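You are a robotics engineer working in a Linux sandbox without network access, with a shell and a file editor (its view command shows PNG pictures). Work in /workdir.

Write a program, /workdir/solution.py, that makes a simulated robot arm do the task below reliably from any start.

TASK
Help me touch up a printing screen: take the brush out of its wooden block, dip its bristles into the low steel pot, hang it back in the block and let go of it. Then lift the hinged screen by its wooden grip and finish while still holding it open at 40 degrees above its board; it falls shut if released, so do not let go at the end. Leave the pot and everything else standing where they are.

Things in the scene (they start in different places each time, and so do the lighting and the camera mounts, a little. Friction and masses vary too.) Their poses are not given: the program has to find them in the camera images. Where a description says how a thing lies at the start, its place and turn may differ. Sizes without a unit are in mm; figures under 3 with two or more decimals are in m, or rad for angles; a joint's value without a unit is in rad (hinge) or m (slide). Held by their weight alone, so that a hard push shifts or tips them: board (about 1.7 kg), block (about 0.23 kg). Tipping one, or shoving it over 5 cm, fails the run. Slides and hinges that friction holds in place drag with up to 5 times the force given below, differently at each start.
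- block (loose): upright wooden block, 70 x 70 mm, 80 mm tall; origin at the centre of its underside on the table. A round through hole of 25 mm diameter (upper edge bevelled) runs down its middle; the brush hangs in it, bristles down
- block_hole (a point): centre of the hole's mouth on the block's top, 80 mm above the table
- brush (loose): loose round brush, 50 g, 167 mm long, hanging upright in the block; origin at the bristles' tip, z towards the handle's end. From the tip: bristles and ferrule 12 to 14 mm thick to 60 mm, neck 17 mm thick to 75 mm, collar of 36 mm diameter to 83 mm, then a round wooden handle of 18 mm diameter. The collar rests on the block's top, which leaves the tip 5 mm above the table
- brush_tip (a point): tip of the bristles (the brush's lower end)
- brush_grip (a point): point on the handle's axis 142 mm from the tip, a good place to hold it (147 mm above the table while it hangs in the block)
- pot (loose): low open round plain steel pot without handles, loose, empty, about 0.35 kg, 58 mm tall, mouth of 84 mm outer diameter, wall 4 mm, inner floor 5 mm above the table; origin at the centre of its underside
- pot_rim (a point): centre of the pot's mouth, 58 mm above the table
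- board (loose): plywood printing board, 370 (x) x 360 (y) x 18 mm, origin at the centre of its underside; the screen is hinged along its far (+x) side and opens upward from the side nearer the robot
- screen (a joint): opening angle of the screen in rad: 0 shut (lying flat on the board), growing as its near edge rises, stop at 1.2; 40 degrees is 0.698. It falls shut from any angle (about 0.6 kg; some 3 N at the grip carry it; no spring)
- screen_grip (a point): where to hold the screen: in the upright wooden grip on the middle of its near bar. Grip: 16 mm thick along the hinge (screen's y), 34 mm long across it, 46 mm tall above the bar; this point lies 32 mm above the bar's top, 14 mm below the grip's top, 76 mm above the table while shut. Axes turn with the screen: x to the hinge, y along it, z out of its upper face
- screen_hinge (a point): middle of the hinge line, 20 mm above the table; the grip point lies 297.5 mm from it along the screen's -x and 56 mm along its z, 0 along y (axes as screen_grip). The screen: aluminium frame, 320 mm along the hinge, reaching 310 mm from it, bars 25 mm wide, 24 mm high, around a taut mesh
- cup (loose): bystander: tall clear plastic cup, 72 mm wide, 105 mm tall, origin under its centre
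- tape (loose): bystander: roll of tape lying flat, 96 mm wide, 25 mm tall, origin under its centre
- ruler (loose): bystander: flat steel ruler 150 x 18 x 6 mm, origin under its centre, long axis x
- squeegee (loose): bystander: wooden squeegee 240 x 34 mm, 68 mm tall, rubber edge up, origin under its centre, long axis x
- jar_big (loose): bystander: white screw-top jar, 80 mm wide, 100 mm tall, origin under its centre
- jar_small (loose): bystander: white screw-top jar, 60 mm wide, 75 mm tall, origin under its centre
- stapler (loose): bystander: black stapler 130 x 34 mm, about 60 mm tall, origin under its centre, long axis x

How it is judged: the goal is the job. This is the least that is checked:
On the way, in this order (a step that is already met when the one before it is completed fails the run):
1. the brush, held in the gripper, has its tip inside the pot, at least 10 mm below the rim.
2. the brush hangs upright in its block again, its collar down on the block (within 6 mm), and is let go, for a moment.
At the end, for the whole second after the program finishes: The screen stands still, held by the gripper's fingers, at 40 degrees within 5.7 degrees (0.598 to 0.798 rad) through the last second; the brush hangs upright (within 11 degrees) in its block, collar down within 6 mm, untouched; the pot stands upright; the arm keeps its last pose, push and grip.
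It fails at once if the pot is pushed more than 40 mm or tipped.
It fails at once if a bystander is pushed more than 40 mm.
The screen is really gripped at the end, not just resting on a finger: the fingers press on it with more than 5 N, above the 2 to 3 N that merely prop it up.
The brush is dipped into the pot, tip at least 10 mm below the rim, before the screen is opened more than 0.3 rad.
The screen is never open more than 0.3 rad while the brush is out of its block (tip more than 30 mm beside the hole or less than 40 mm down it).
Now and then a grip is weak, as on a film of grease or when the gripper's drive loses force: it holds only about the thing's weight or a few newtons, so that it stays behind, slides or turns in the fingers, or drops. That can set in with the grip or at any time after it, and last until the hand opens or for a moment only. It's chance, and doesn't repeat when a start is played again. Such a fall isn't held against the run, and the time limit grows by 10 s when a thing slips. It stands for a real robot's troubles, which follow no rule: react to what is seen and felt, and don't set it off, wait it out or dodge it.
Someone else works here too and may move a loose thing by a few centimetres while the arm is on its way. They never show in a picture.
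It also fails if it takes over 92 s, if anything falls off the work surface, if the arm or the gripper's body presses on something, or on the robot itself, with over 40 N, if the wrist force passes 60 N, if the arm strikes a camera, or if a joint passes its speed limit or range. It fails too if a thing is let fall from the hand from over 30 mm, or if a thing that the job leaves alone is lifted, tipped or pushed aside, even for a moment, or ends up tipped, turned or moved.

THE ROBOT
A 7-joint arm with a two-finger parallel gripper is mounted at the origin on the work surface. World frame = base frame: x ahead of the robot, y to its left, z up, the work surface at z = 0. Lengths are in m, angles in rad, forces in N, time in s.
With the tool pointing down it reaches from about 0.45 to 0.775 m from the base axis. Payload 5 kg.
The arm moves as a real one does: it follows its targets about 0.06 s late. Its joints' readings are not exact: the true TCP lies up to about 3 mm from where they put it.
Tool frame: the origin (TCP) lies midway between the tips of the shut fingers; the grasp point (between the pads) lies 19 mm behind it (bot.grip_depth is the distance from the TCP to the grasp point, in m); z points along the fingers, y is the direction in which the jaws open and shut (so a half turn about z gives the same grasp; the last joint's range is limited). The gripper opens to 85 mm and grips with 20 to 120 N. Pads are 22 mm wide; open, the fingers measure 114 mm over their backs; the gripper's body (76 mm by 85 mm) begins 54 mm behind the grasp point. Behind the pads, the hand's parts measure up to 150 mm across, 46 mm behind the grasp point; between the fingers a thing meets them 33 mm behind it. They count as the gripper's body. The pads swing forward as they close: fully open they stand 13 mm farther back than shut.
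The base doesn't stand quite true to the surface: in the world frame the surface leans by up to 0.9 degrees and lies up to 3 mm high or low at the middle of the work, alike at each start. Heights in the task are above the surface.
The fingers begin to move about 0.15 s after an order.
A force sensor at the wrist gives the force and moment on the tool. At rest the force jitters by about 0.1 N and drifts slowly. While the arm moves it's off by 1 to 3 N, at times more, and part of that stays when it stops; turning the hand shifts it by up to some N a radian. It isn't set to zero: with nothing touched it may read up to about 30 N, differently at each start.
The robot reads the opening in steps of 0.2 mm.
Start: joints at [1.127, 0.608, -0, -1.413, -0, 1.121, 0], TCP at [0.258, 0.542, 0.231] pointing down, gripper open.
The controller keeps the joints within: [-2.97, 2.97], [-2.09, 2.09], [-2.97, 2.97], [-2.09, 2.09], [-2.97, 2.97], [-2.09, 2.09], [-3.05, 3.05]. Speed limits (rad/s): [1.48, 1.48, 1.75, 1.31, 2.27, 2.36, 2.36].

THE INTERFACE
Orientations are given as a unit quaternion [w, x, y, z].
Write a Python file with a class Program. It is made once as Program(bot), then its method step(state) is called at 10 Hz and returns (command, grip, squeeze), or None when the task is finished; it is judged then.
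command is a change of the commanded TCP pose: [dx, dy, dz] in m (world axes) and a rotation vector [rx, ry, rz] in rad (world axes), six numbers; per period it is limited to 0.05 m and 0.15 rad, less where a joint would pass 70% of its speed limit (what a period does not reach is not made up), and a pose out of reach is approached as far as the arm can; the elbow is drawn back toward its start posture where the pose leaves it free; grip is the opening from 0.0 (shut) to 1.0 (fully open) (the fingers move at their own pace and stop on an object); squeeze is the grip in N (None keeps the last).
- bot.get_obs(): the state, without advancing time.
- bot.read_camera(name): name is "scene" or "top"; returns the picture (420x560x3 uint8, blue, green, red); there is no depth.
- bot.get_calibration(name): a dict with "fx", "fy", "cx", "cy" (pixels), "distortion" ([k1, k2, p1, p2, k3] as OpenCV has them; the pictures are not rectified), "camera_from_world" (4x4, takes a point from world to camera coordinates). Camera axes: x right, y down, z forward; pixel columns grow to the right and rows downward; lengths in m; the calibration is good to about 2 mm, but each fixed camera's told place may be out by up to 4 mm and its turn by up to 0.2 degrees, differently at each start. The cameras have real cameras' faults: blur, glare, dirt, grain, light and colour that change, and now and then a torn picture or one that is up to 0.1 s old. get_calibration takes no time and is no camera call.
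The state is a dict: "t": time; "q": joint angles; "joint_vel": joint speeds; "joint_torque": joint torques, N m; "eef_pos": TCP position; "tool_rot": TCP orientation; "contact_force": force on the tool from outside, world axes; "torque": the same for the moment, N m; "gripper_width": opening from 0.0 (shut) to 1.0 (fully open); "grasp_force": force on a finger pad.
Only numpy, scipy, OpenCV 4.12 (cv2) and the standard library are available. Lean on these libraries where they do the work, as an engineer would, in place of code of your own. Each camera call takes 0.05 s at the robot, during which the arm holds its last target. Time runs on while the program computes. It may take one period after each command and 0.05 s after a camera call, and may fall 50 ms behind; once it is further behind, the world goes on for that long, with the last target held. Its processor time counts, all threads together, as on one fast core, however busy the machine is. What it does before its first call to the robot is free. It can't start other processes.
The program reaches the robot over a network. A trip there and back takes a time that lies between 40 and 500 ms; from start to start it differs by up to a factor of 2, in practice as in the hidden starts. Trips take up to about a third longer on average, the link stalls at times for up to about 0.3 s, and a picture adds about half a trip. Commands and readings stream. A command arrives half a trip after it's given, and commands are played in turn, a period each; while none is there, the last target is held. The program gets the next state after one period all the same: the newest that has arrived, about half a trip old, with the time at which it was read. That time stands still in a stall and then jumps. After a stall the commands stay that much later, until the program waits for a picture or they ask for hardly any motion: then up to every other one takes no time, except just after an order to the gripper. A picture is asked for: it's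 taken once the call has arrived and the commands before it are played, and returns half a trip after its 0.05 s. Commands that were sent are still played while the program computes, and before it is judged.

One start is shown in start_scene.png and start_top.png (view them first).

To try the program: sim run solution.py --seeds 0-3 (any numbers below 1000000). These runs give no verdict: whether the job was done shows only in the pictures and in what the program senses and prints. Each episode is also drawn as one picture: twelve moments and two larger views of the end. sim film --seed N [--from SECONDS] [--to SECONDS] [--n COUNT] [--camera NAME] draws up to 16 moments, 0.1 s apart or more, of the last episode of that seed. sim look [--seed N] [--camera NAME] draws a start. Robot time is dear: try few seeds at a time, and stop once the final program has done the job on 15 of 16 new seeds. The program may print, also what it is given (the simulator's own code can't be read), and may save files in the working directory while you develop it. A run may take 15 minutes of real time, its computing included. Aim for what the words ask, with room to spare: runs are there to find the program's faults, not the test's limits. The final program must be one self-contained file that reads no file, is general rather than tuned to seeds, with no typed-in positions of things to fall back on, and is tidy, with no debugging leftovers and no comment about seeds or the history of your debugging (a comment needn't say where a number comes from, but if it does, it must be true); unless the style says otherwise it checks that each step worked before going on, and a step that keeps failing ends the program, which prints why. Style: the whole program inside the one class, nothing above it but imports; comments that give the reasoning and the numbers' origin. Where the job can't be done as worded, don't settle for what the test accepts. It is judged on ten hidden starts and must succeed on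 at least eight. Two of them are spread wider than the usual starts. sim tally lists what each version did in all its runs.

```bash
cd /workdir; ls -la; sim --help; sim run --help; nproc
```

View /workdir/start_scene.png

View /workdir/start_top.png

```text
total 620
drwxr-xr-x  3 agent agent   4096 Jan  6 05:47 .
drwxr-xr-x 23 root  root    4096 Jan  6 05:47 ..
drwxr-xr-x  2 agent agent   4096 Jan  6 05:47 pics
-rw-r--r--  1 agent agent 260204 Jan  1  1970 start_scene.png
-rw-r--r--  1 agent agent 358547 Jan  1  1970 start_top.png
usage: sim [-h] {run,look,film,tally} ...

positional arguments:
  {run,look,film,tally}

options:
  -h, --help            show this help message and exit
usage: sim run [-h] [--seeds SEEDS] [--film] program

positional arguments:
  program

options:
  -h, --help     show this help message and exit
  --seeds SEEDS
  --film
4
```

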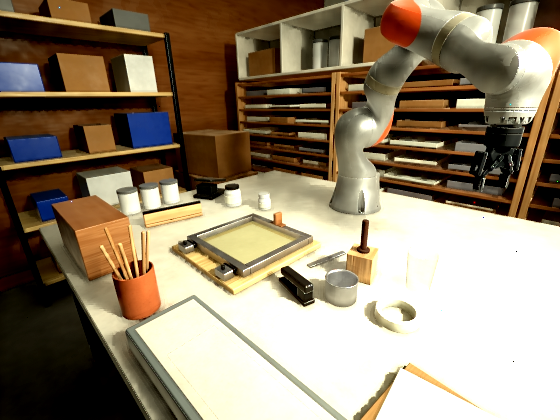

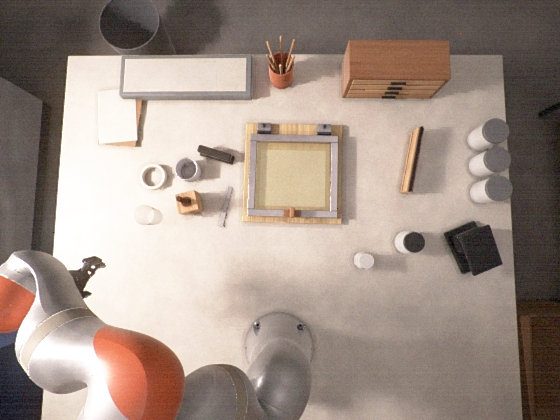

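```bash
cd /workdir; ls pics; sim look --help; sim film --help; sim tally; python3 -c "import cv2,scipy,numpy;print(cv2.__version__,scipy.__version__,numpy.__version__)"; python3 -c "import matplotlib"; time sim look --seed 1
```

```text
usage: sim look [-h] [--seed SEED] [--camera CAMERA]

options:
  -h, --help       show this help message and exit
  --seed SEED
  --camera CAMERA
usage: sim film [-h] [--seed SEED] [--from START] [--to STOP] [--n N]
                [--camera CAMERA]

options:
  -h, --help       show this help message and exit
  --seed SEED
  --from START
  --to STOP
  --n N
  --camera CAMERA
no runs yet
4.12.0 1.16.1 2.3.5
picture: /workdir/pics/look_1.png
Traceback (most recent call last):
  File "<string>", line 1, in <module>
    import matplotlib
ModuleNotFoundError: No module named 'matplotlib'

real	0m4.729s
user	0m0.028s
sys	0m0.032s
```

```bash
cd /workdir; mkdir -p data; cat > probe.py <<'E'
import numpy as np, pickle, time, os
class Program:
    def __init__(s,bot): s.bot=bot
    def step(s,st):
        b=s.bot
        d={'cal':{n:b.get_calibration(n) for n in('scene','top')},'st':st,'im':{'scene':[],'top':[]}}
        ts=[st['t']]
        for i in range(4):
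            for n in('scene','top'):
                d['im'][n].append(b.read_camera(n)); ts.append(b.get_obs()['t'])
        print(np.round(ts,2),b.grip_depth)
        print(st,d['cal'])
        f='/workdir/data/p_%d.pkl'%time.time_ns(); print(f)
        pickle.dump(d,open(f,'wb'))
        return None
E
time sim run probe.py --seeds 0-1; ls data pics
```

View /workdir/pics/look_1.png

```text
seed 0: ran (2.94 s)
  peaks (forces smoothed over 0.04 s; joint_speed as a share of its limit): {'wrist_N': 0.06, 'joint_speed': 0.0}
  printed:
    [0.   0.16 0.36 0.57 0.77 0.98 1.18 1.38 1.59] 0.0187
    {'t': 0.0, 'q': array([ 1.12699080e+00,  6.07795080e-01,  1.75982300e-05, -1.41319612e+00,
           -4.91976224e-08,  1.12057606e+00,  1.72519486e-05]), 'joint_vel': array([-0.00127092, -0.00051284, -0.00099743, -0.00021082,  0.00078083,
            0.0022681 ,  0.00021441]), 'joint_torque': array([-5.15039378e-01, -5.82269746e+01, -7.11462603e-01,  2.39043134e+01,
           -6.72610878e-01,  1.48795054e-02,  5.68030534e-02]), 'eef_pos': array([0.25761748, 0.54187629, 0.23132544]), 'tool_rot': array([-1.10098537e-05,  8.45393974e-01,  5.34143266e-01,  8.05922487e-06]), 'contact_force': array([  4.71735047,   8.85653074, -14.8212786 ]), 'torque': array([ 0.20455321, -0.2693425 , -0.09838088]), 'grasp_force': 0.0, 'gripper_width': 1.0000585480093676} {'scene': {'fx': 288.98333333333335, 'fy': 288.98333333333335, 'cx': 279.5, 'cy': 209.5, 'distortion': array([-0.0033,  0.0014,  0.    ,  0.    ,  0.    ]), 'camera_from_world': array([[-0.70904262,  0.70498797,  0.01582763,  0.336791  ],
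           [ 0.25720538,  0.2794533 , -0.92506824, -0.02774546],
           [-0.65658507, -0.65184186, -0.379471  ,  1.39427757],
           [ 0.        ,  0.        ,  0.        ,  1.        ]])}, 'top': {'fx': 342.4925, 'fy': 342.09875, 'cx': 279.115, 'cy': 208.65125, 'distortion': array([-0.05472,  0.0615 ,  0.0004 ,  0.00075, -0.02051]), 'camera_from_world': array([[-0.00593223, -0.99997412, -0.00407143, -0.01629392],
           [-0.99656435,  0.00624826, -0.08258605,  0.49277239],
           [ 0.08260935,  0.00356752, -0.99657562,  1.2095024 ],
           [ 0.        ,  0.        ,  0.        ,  1.        ]])}}
    /workdir/data/p_1799215721249886703.pkl
seed 1: ran (2.72 s)
  peaks (forces smoothed over 0.04 s; joint_speed as a share of its limit): {'wrist_N': 0.06, 'joint_speed': 0.0}
  printed:
    [0.   0.13 0.32 0.49 0.67 0.85 1.02 1.2  1.38] 0.0187
    {'t': 0.0, 'q': array([ 1.12700188e+00,  6.07805236e-01,  2.14380514e-06, -1.41320715e+00,
            3.08124838e-06,  1.12060537e+00, -4.65185428e-06]), 'joint_vel': array([-1.08105595e-03, -3.06705680e-05,  1.47964927e-03,  9.12381371e-04,
            9.43810423e-04,  1.28258341e-03,  5.86378309e-04]), 'joint_torque': array([-5.06757472e-01, -5.81653494e+01, -6.81837102e-01,  2.39776714e+01,
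           -6.17715893e-01,  3.85479163e-02,  5.58381678e-02]), 'eef_pos': array([0.25761204, 0.54186192, 0.23131538]), 'tool_rot': array([ 5.01608282e-06,  8.45388916e-01,  5.34151271e-01, -1.16817720e-05]), 'contact_force': array([ 1.26080642, -8.59307095, -3.82591108]), 'torque': array([-0.08640775,  0.02578319, -0.10897959]), 'grasp_force': 0.0, 'gripper_width': 1.0000585480093676} {'scene': {'fx': 288.98333333333335, 'fy': 288.98333333333335, 'cx': 279.5, 'cy': 209.5, 'distortion': array([-0.0033,  0.0014,  0.    ,  0.    ,  0.    ]), 'camera_from_world': array([[-0.69100226,  0.7226857 ,  0.01553248,  0.32145452],
           [ 0.24940124,  0.25852536, -0.93325434, -0.02935706],
           [-0.6784651 , -0.64100704, -0.35888032,  1.37615113],
           [ 0.        ,  0.        ,  0.        ,  1.        ]])}, 'top': {'fx': 342.4925, 'fy': 342.09875, 'cx': 279.115, 'cy': 208.65125, 'distortion': array([-0.05472,  0.0615 ,  0.0004 ,  0.00075, -0.02051]), 'camera_from_world': array([[-0.02020381, -0.99976701, -0.0075988 ,  0.00323093],
           [-0.99554853,  0.02081722, -0.09192264,  0.49141036],
           [ 0.09205941,  0.00570778, -0.99573716,  1.22882642],
           [ 0.        ,  0.        ,  0.        ,  1.        ]])}}
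    /workdir/data/p_1799215719453356592.pkl
2 run
data:
p_1799215719453356592.pkl
p_1799215721249886703.pkl

pics:
look_1.png

real	0m10.041s
user	0m0.035s
sys	0m0.015s
```

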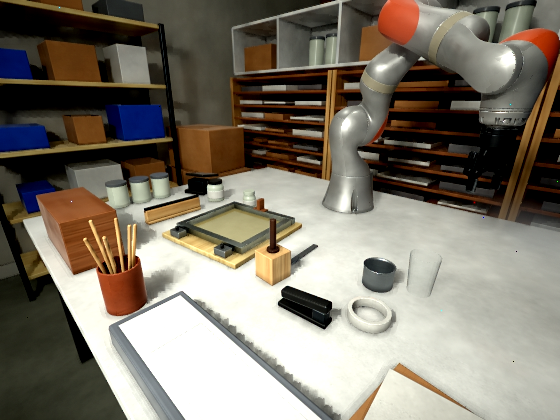

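```bash
cd /workdir; mv data/p_1799215721249886703.pkl data/s0.pkl; mv data/p_1799215719453356592.pkl data/s1.pkl
sed -i "s/print(st,d\['cal'\])/pass/; s/range(4)/range(3)/" probe.py
sim run probe.py --seeds 2-23 > out.txt; awk '/^seed/{s=$2; sub(":","",s)} /pkl/{system("mv "$1" data/s"s".pkl")}' out.txt; grep '\[0' out.txt
cat > mont.py <<'E'
import pickle,cv2,numpy as np
D=[pickle.load(open(f'data/s{i}.pkl','rb')) for i in range(24)]
for n,(x0,x1,y0,y1) in {'top':(100,400,80,280),'scene':(150,450,170,370)}.items():
  for k in range(2):
    t=[cv2.putText(cv2.resize(d['im'][n][0][y0:y1,x0:x1],None,fx=2,fy=2,interpolation=cv2.INTER_CUBIC),str(i+12*k),(5,25),0,1,(0,0,255),2) for i,d in enumerate(D[12*k:12*k+12])]
    cv2.imwrite(f'pics/m_{n}{k}.png',np.vstack([np.hstack(t[i:i+3]) for i in range(0,12,3)]))
for d in D[:6]:
  for n in('scene','top'): print(n,np.linalg.inv(d['cal'][n]['camera_from_world'])[:3,3].round(3),end=' ')
  print()
E
python3 mont.py
```

View /workdir/pics/m_top0.png

View /workdir/pics/m_scene0.png

View /workdir/pics/m_top1.png

View /workdir/pics/m_scene1.png

```text
    [0.   0.16 0.37 0.57 0.78 0.98 1.19] 0.0187
    [0.   0.16 0.36 0.57 0.77 0.98 1.18] 0.0187
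    [0.   0.14 0.32 0.52 0.7  0.88 1.07] 0.0187
    [0.   0.18 0.43 0.68 0.93 1.18 1.43] 0.0187
    [0.   0.17 0.4  0.62 0.85 1.08 1.31] 0.0187
    [0.   0.2  0.48 0.74 1.02 1.28 1.56] 0.0187
    [0.   0.13 0.3  0.48 0.64 0.82 0.99] 0.0187
    [0.   0.17 0.38 0.6  0.82 1.04 1.27] 0.0187
    [0.   0.2  0.47 0.73 1.   1.27 1.53] 0.0187
    [0.   0.21 0.5  0.78 1.07 1.36 1.64] 0.0187
    [0.   0.18 0.42 0.68 0.92 1.18 1.42] 0.0187
    [0.   0.17 0.38 0.6  0.81 1.03 1.26] 0.0187
    [0.   0.2  0.47 0.73 1.   1.27 1.53] 0.0187
    [0.   0.18 0.42 0.66 0.9  1.13 1.38] 0.0187
    [0.   0.15 0.33 0.52 0.72 0.9  1.09] 0.0187
    [0.   0.17 0.39 0.62 0.84 1.07 1.29] 0.0187
    [0.   0.15 0.36 0.56 0.77 0.97 1.18] 0.0187
    [0.   0.2  0.48 0.74 1.02 1.28 1.55] 0.0187
    [0.   0.2  0.47 0.74 1.01 1.28 1.55] 0.0187
    [0.   0.16 0.38 0.61 0.82 1.04 1.26] 0.0187
    [0.   0.16 0.37 0.57 0.78 0.99 1.2 ] 0.0187
    [0.   0.17 0.38 0.6  0.81 1.03 1.25] 0.0187
scene [1.161 0.679 0.498] top [ 0.391 -0.024  1.246] 
scene [1.163 0.657 0.461] top [ 0.376 -0.014  1.269] 
scene [1.181 0.684 0.486] top [0.386 0.004 1.272] 
scene [1.18  0.668 0.487] top [ 0.399 -0.013  1.273] 
scene [1.178 0.694 0.485] top [ 0.377 -0.027  1.273] 
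scene [1.167 0.666 0.485] top [ 3.85e-01 -1.00e-03  1.26e+00]
```

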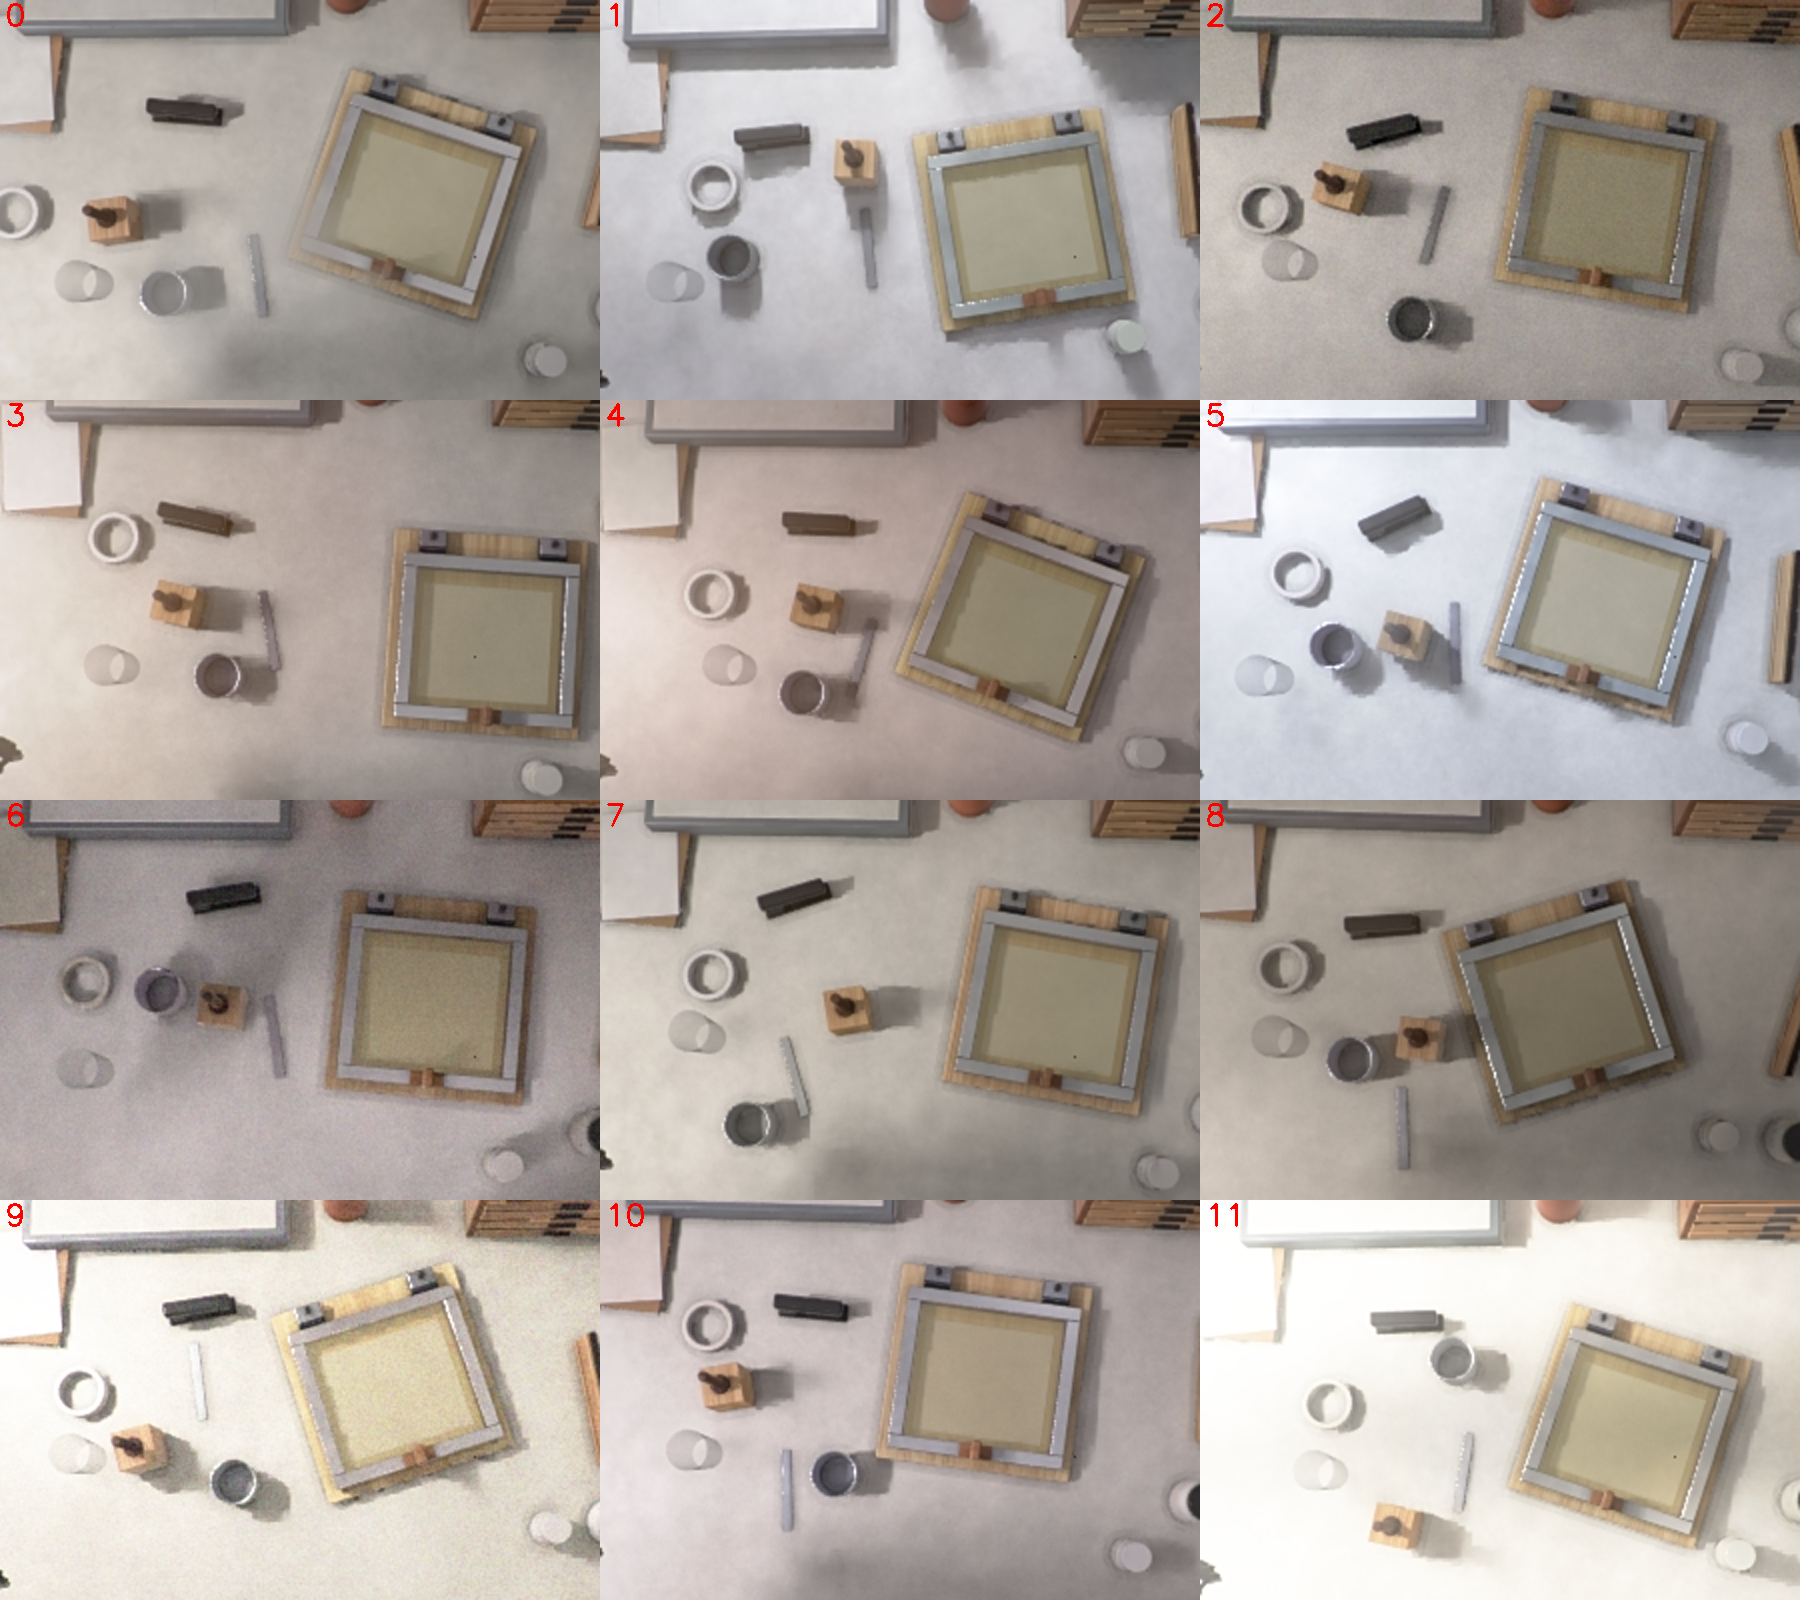

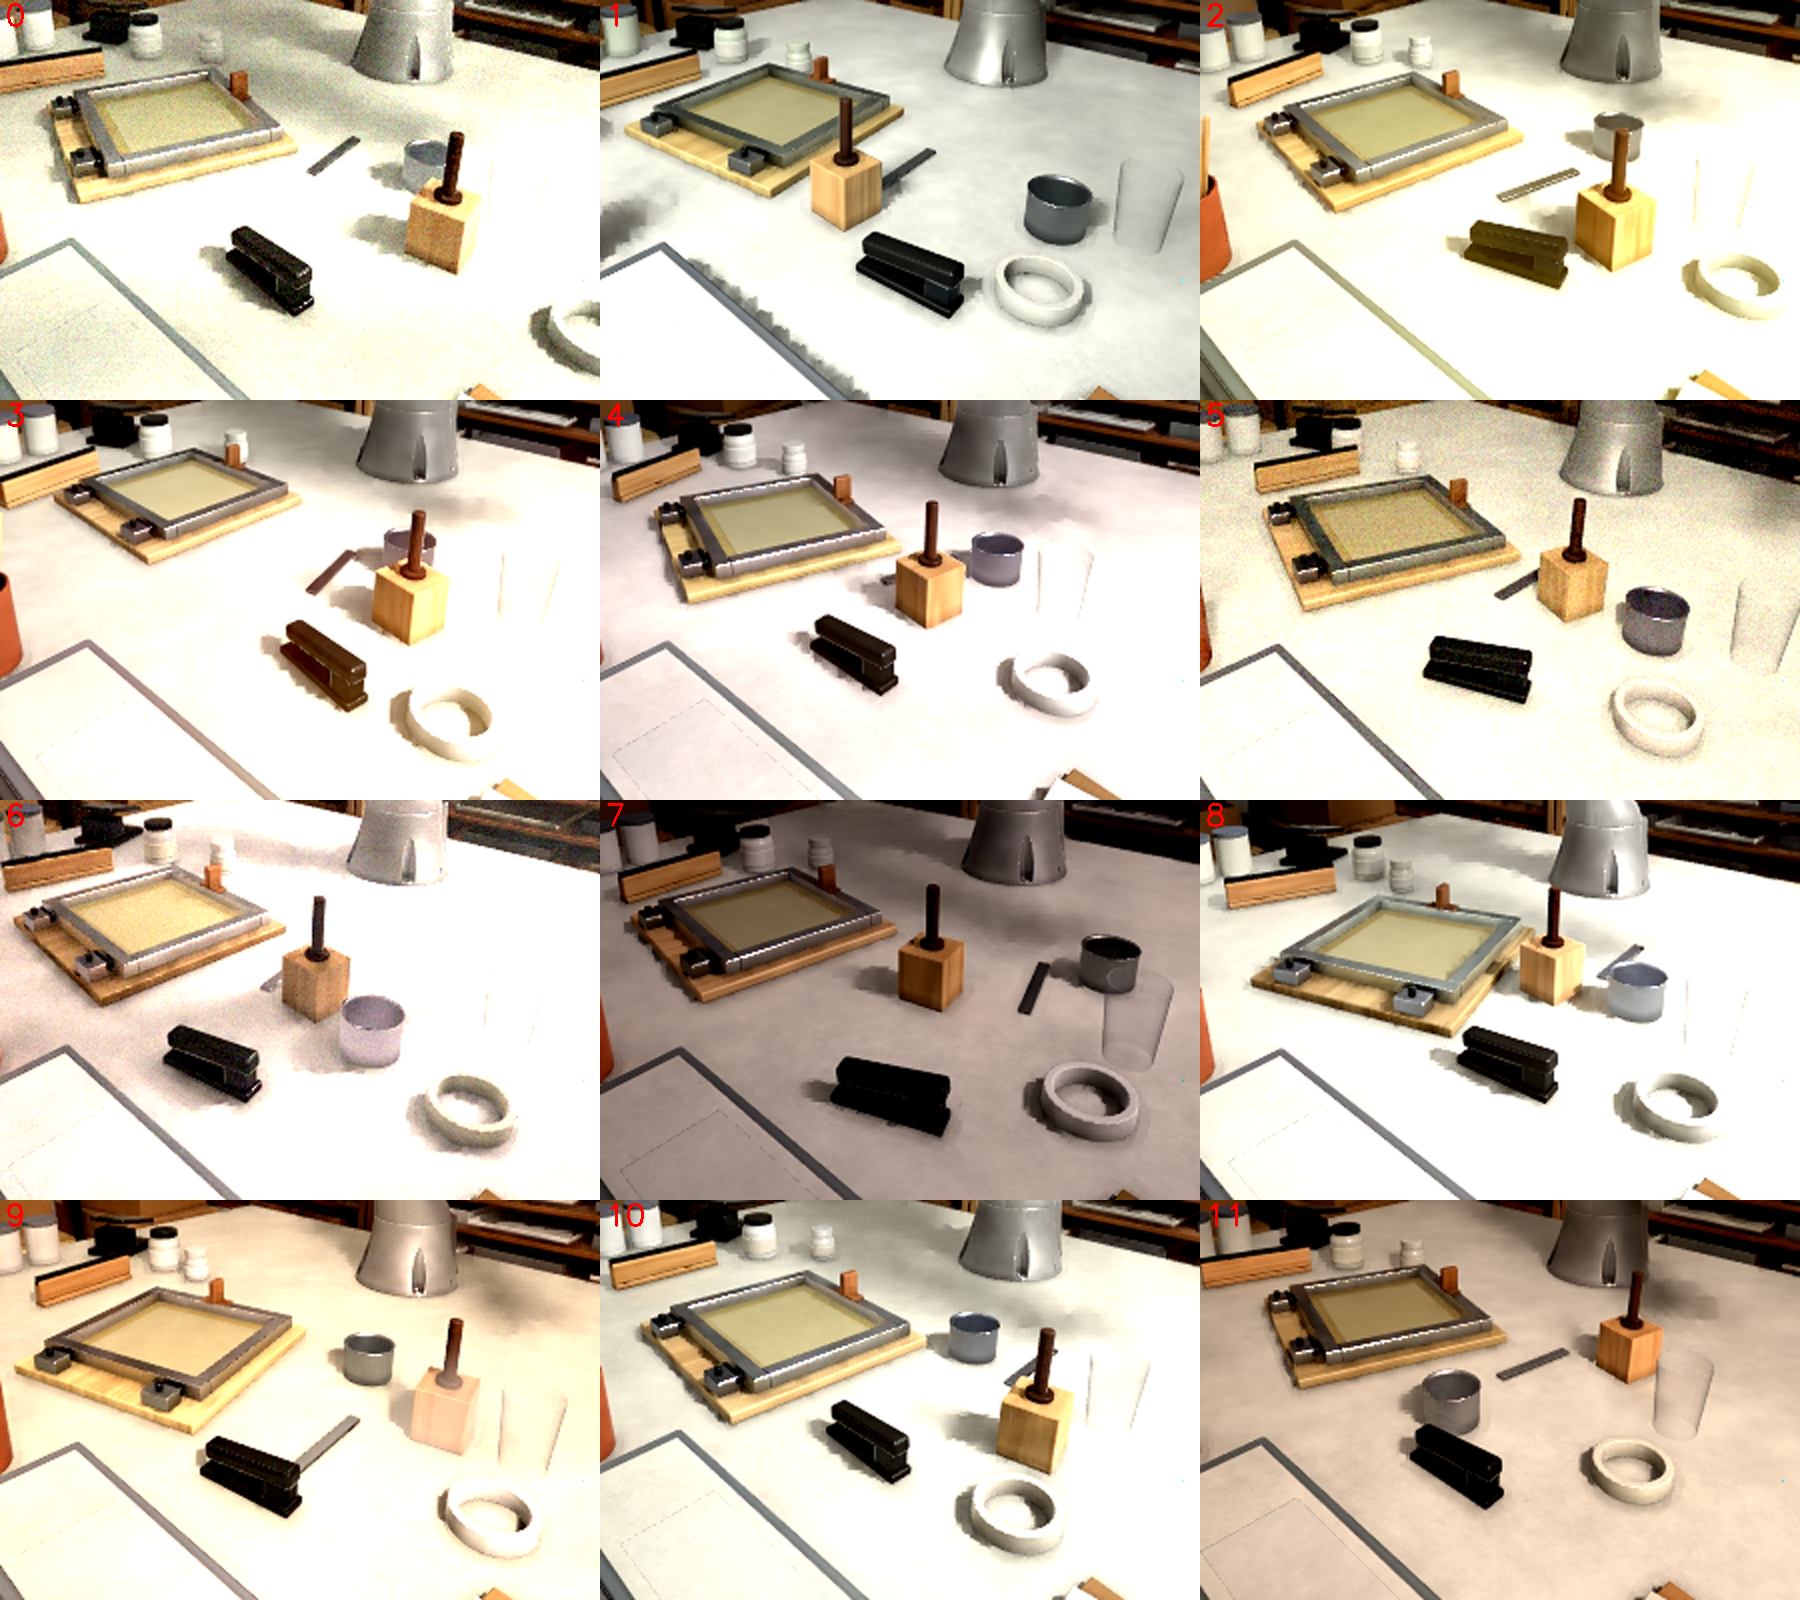

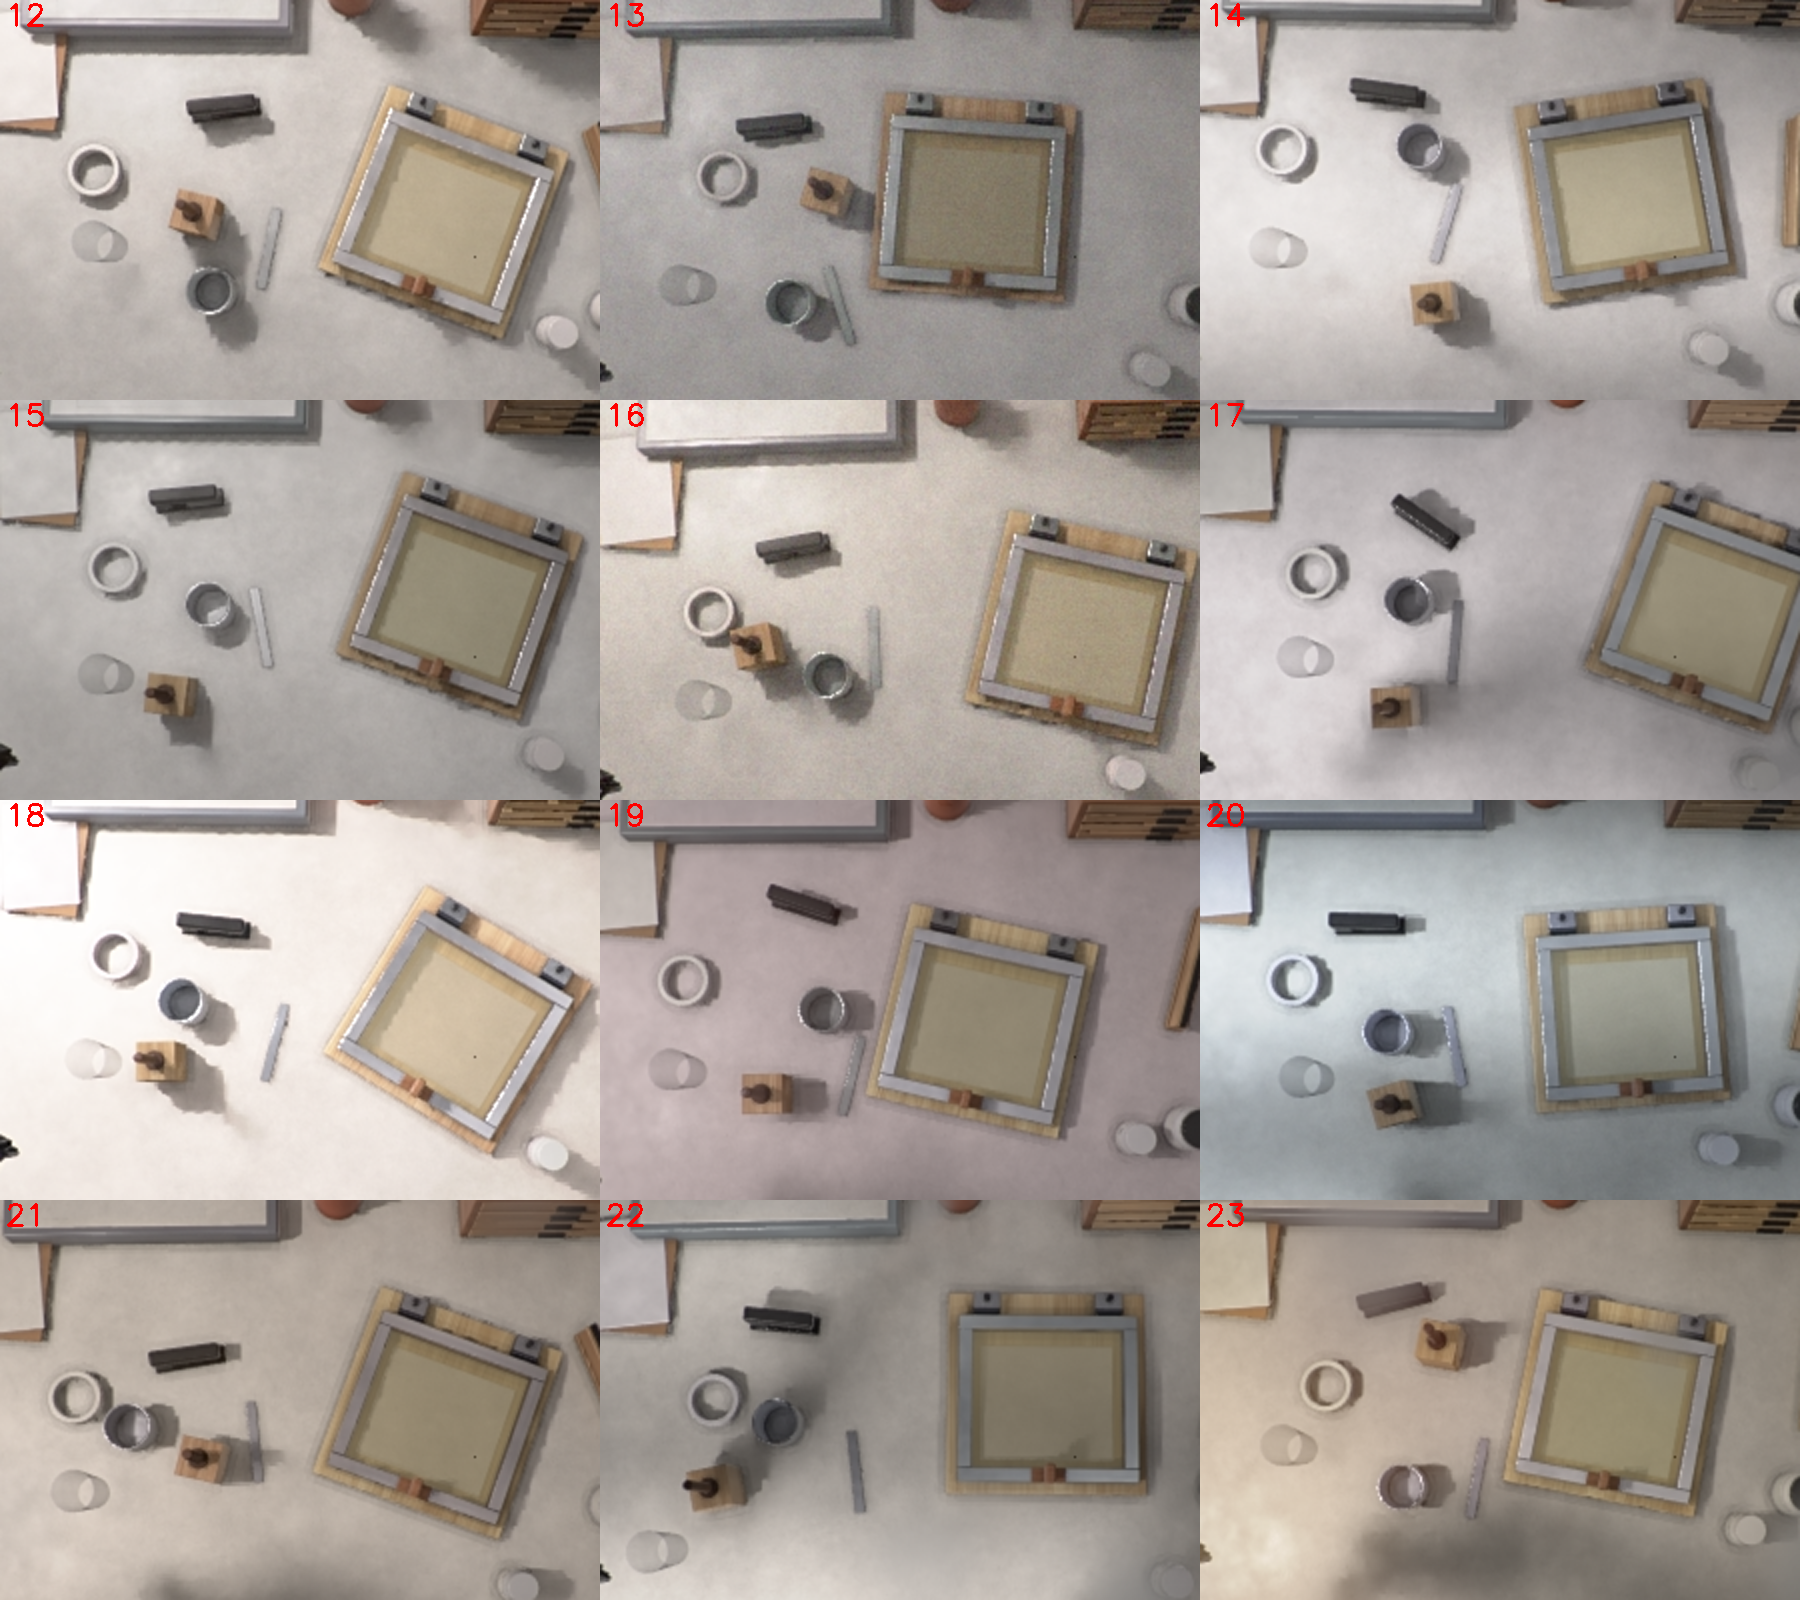

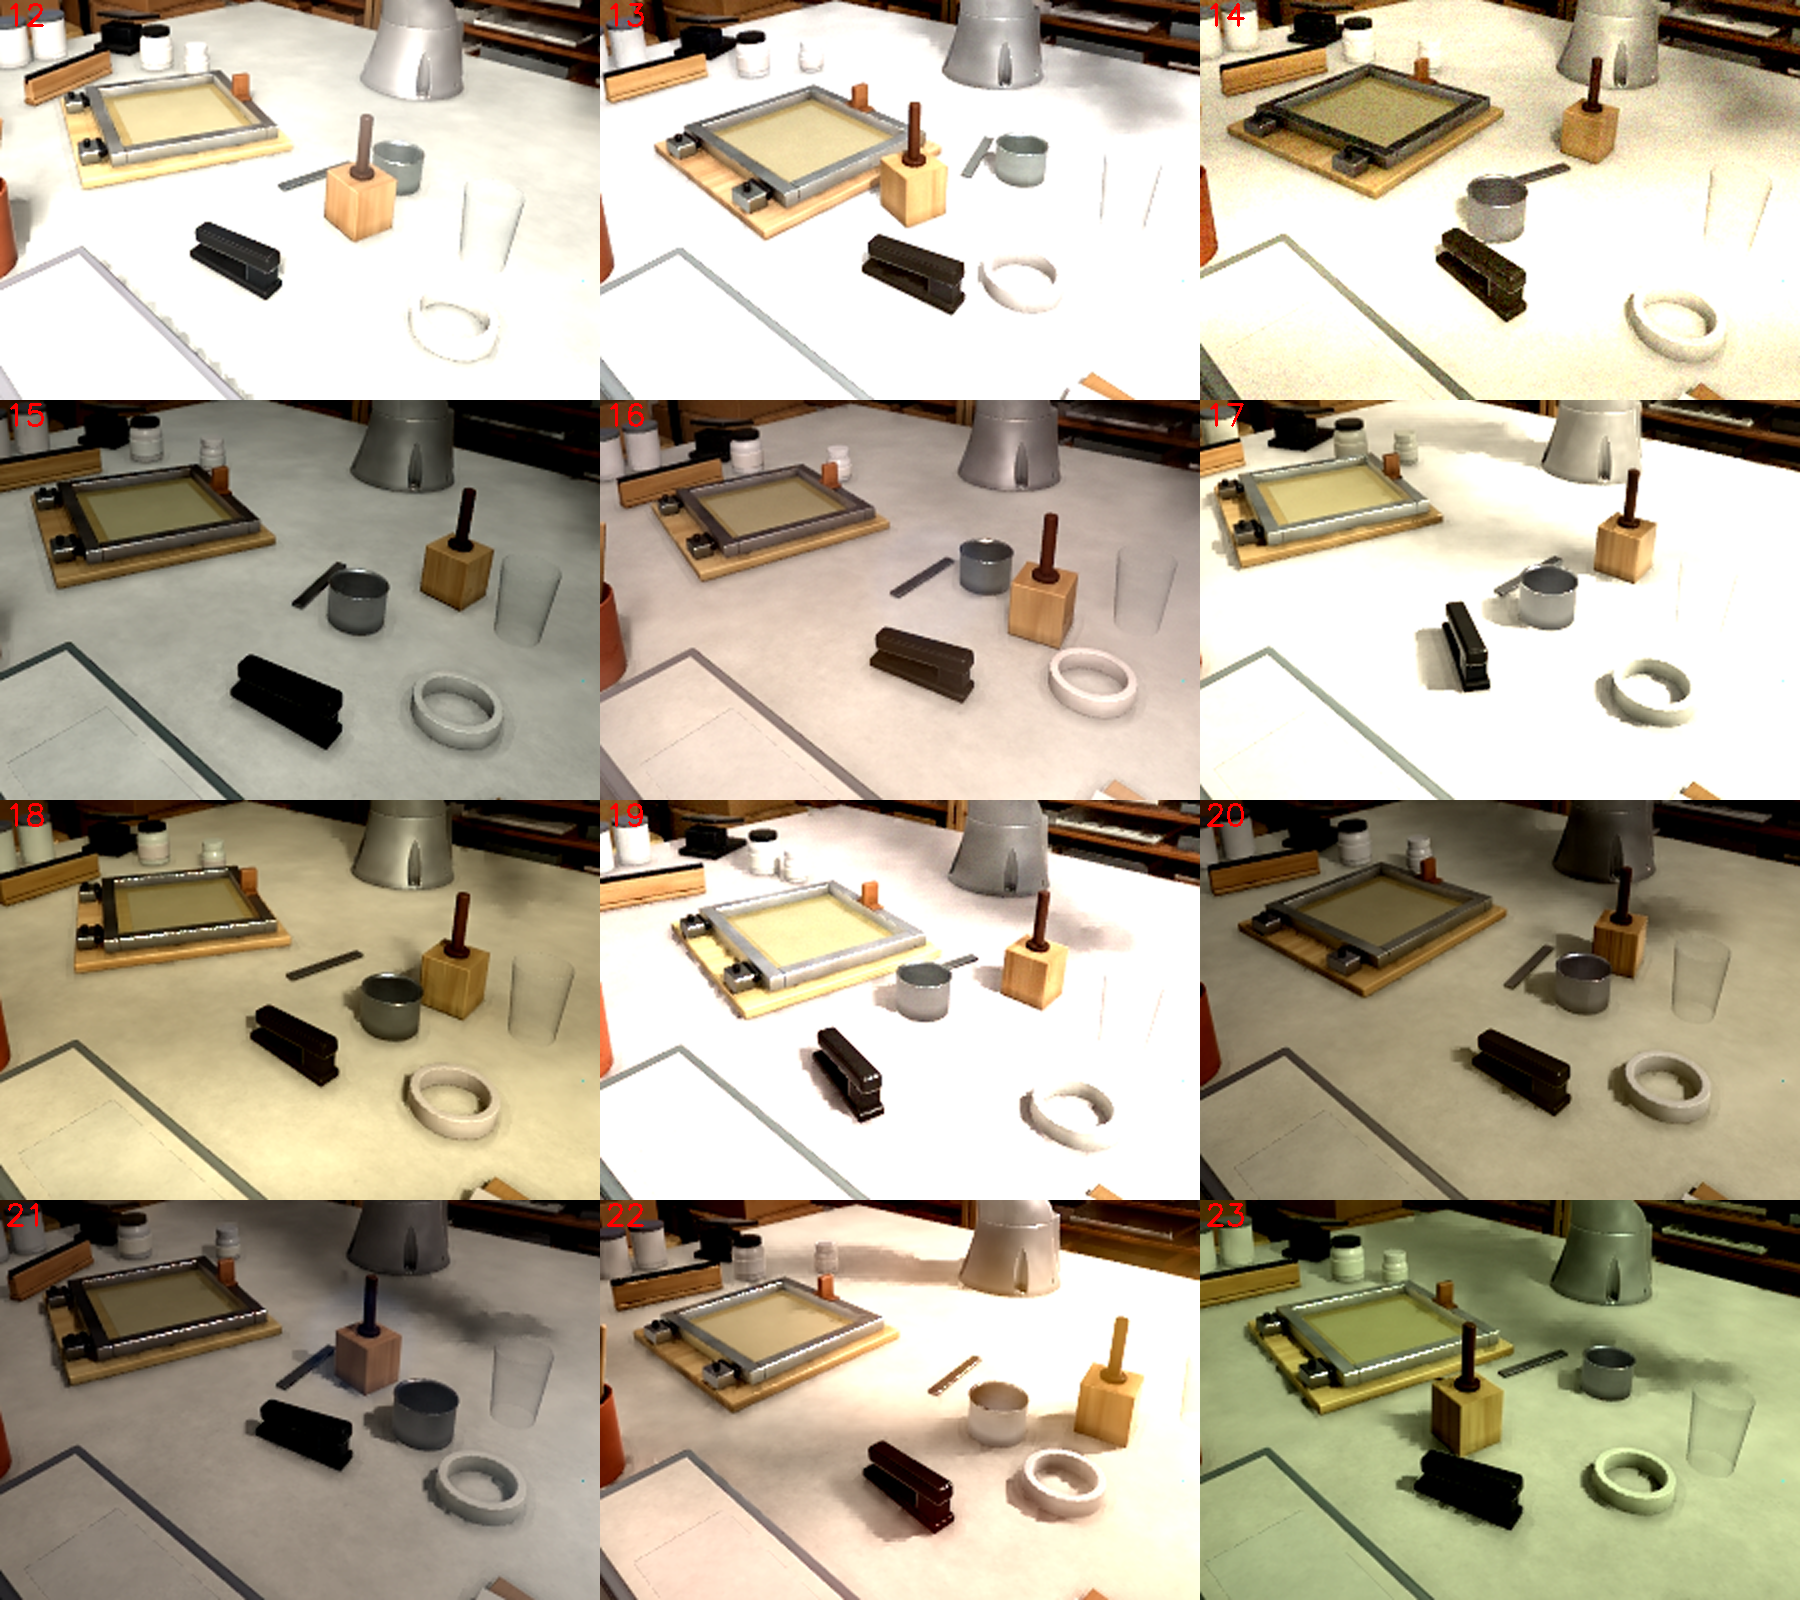

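```bash
cd /workdir; cat > v0.py <<'E'
import pickle,cv2,numpy as np,time
D=[pickle.load(open(f'data/s{i}.pkl','rb')) for i in range(24)]
def cam(d,n):
    c=d['cal'][n];K=np.array([[c['fx'],0,c['cx']],[0,c['fy'],c['cy']],[0,0,1]])
    im=np.median(d['im'][n],0).astype(np.float32)
    return cv2.undistort(im,K,c['distortion']),K@c['camera_from_world'][:3]
def field(im):
    L=cv2.GaussianBlur(np.log(np.maximum(im,0)+25),(0,0),.7)
    gx=cv2.Sobel(L,-1,1,0)/8;gy=cv2.Sobel(L,-1,0,1)/8
    a,b,c=(gx*gx).sum(2),(gy*gy).sum(2),(gx*gy).sum(2);g=np.sqrt(a+b)+1e-6
    return np.dstack([a-b,2*c])/(g*(g+.06))[...,None]
def ortho(im,P,z,o,yaw,res,n):
    c,s=np.cos(yaw)*res,np.sin(yaw)*res
    A=np.array([[c,-s,o[0]-(c-s)*n/2],[s,c,o[1]-(s+c)*n/2],[0,0,z],[0,0,1]])
    return cv2.warpPerspective(im,P@A,(n,n),flags=cv2.WARP_INVERSE_MAP|cv2.INTER_CUBIC)
from scipy.optimize import minimize
from scipy.ndimage import map_coordinates as mc
def rect(a,b):
    t=np.linspace(-.9,.9,30);o=t*0+1
    return np.r_[a*o+1j*b*t,-a*o+1j*b*t,a*t+1j*b*o,a*t-1j*b*o],np.r_[o,o,-o,-o]
p1,n1=rect(.15,.16);p2,n2=rect(.125,.135);p=np.r_[p1,p2];nn=np.r_[n1,n2]
acc=[]
for i,d in enumerate(D):
    print(i,[np.round([np.abs(cv2.blur(x.astype(float)-np.median(d['im'][n],0),(31,5))).max() for x in d['im'][n]]) for n in d['im']],end=' ')
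    im,P=cam(d,'top');F=field(ortho(im,P,.044,(.6,0),0,.004,250));best=(-9,)
    for yaw in np.arange(-.7,.7,.03):
        T=np.zeros((121,121,2),np.float32);q=p*np.exp(1j*yaw)/.004;m=nn*np.exp(2j*yaw)
        T[np.round(q.imag+60).astype(int),np.round(q.real+60).astype(int)]=np.c_[m.real,m.imag]
        _,v,_,l=cv2.minMaxLoc(cv2.matchTemplate(F,T,cv2.TM_CCORR));best=max(best,(v,l[0]+60,l[1]+60,yaw*40))
    def f(x):
        q=p*np.exp(1j*x[2]/40)/.004+x[0]+1j*x[1];m=nn*np.exp(2j*x[2]/40)
        return -np.mean(mc(F[...,0],[q.imag,q.real],order=1)*m.real+mc(F[...,1],[q.imag,q.real],order=1)*m.imag)
    x0=np.array(best[1:]);r=minimize(f,x0,method='Nelder-Mead',options=dict(initial_simplex=x0+np.r_[np.zeros((1,3)),np.eye(3)*.5]))
    o=(r.x[:2]-125)*.004+[.6,0];print(o.round(3),round(r.x[2]/40,2),round(r.fun,2))
    acc.append([ortho(im,P,z,o,r.x[2]/40,.0005,900) for z in(.044,.018)])
A=np.mean(acc,0);cv2.imwrite('pics/a.png',np.hstack(A)*1.3)
from scipy.signal import find_peaks
for k in(0,1):
  for pr in(A[k][520:580].mean(0),A[k][:,350:550].mean(1)):
    g=np.linalg.norm(np.gradient(pr,axis=0),axis=1);pk=find_peaks(g,prominence=.3)[0];print(k,[(float((j-450)/2),round(float(g[j]),1)) for j in pk])
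E
python3 v0.py
```

View /workdir/pics/a.png

```text
0 [array([18., 39., 38., 18.]), array([2., 4., 1., 1.])] [ 0.599 -0.114] -0.33 -0.67
1 [array([8., 8., 8., 8.]), array([0., 0., 0., 0.])] [ 0.551 -0.129] 0.14 -0.61
2 [array([9., 9., 6.]), array([10.,  7.,  6.])] [ 0.594 -0.104] -0.16 -0.61
3 [array([ 6., 12., 12.]), array([1., 5., 3.])] [ 0.508 -0.22 ] -0.05 -0.69
4 [array([3., 0., 3.]), array([3., 9., 2.])] [ 0.566 -0.107] -0.35 -0.69
5 [array([5., 6., 7.]), array([2., 4., 0.])] [ 0.579 -0.098] -0.3 -0.67
6 [array([4., 4., 4.]), array([ 9.,  7., 11.])] [ 0.595 -0.153] -0.08 -0.71
7 [array([4., 4., 4.]), array([3., 3., 2.])] [ 0.588 -0.166] -0.15 -0.67
8 [array([0., 0., 0.]), array([21.,  2.,  2.])] [ 0.581 -0.035] 0.32 -0.72
9 [array([1., 1., 1.]), array([14., 12.,  8.])] [ 0.629 -0.081] 0.29 -0.62
10 [array([1., 1., 1.]), array([2., 2., 1.])] [ 0.614 -0.066] -0.11 -0.67
11 [array([1., 0., 0.]), array([48., 58., 36.])] [ 0.541 -0.125] -0.33 -0.63
12 [array([3., 1., 1.]), array([2., 1., 2.])] [ 0.568 -0.169] -0.36 -0.68
13 [array([1., 1., 1.]), array([4., 3., 4.])] [ 0.586 -0.032] -0.09 -0.71
14 [array([64., 66., 70.]), array([50., 35., 51.])] [ 0.58  -0.137] 0.19 -0.64
15 [array([9., 4., 8.]), array([1., 1., 1.])] [ 0.588 -0.174] -0.34 -0.68
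16 [array([1., 1., 6.]), array([6., 9., 5.])] [ 0.542 -0.222] -0.25 -0.67
17 [array([ 6.,  8., 10.]), array([ 8., 17., 17.])] [ 0.561 -0.26 ] -0.33 -0.69
18 [array([24., 33., 34.]), array([2., 2., 5.])] [ 0.533 -0.167] -0.52 -0.64
19 [array([4., 3., 3.]), array([0., 0., 0.])] [ 0.557 -0.06 ] -0.22 -0.69
20 [array([0., 0., 0.]), array([24., 71., 26.])] [ 0.557 -0.155] 0.07 -0.68
21 [array([0., 0., 0.]), array([1., 5., 1.])] [ 0.573 -0.169] -0.36 -0.64
22 [array([0., 0., 0.]), array([43., 48., 31.])] [ 0.591 -0.157] -0.02 -0.66
23 [array([1., 8., 1.]), array([0., 0., 0.])] [ 0.566 -0.115] -0.17 -0.71
0 [(-187.0, 2.4), (-174.5, 3.2), (-168.5, 1.7), (-155.0, 2.7), (-148.5, 9.4), (-142.0, 0.8), (-126.0, 6.0), (-110.0, 3.0), (93.0, 2.4), (103.0, 0.9), (118.5, 4.0), (125.0, 7.2), (148.5, 5.2), (156.0, 2.0), (166.5, 1.2), (188.5, 1.9), (195.5, 2.6), (208.0, 1.3)]
0 [(-193.5, 2.0), (-179.0, 2.2), (-167.0, 1.2), (-159.5, 9.4), (-140.5, 2.6), (-135.0, 11.3), (-129.5, 4.1), (-115.0, 3.2), (118.5, 1.9), (135.0, 6.7), (154.0, 3.7), (158.5, 6.8), (163.5, 1.9), (172.0, 2.0), (177.0, 1.8), (182.0, 2.8), (194.0, 1.6)]
1 [(-186.5, 2.5), (-174.0, 3.2), (-168.0, 1.8), (-154.5, 2.7), (-147.5, 8.8), (-140.5, 0.7), (-125.0, 5.5), (-108.5, 3.0), (99.5, 2.4), (109.0, 0.9), (125.0, 4.0), (131.5, 7.0), (155.5, 4.8), (163.5, 1.8), (196.5, 1.8), (204.5, 2.5)]
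1 [(-198.5, 2.1), (-183.5, 2.4), (-172.5, 1.0), (-164.5, 8.3), (-146.0, 1.5), (-140.0, 9.7), (-134.0, 4.0), (-119.0, 3.4), (111.5, 1.3), (119.0, 2.2), (136.5, 5.9), (155.0, 2.7), (160.5, 5.3), (174.0, 2.5), (179.0, 2.3), (184.0, 3.0), (196.0, 1.7)]
[ WARN:0@15.589] global loadsave.cpp:1063 imwrite_ Unsupported depth image for selected encoder is fallbacked to CV_8U.
```

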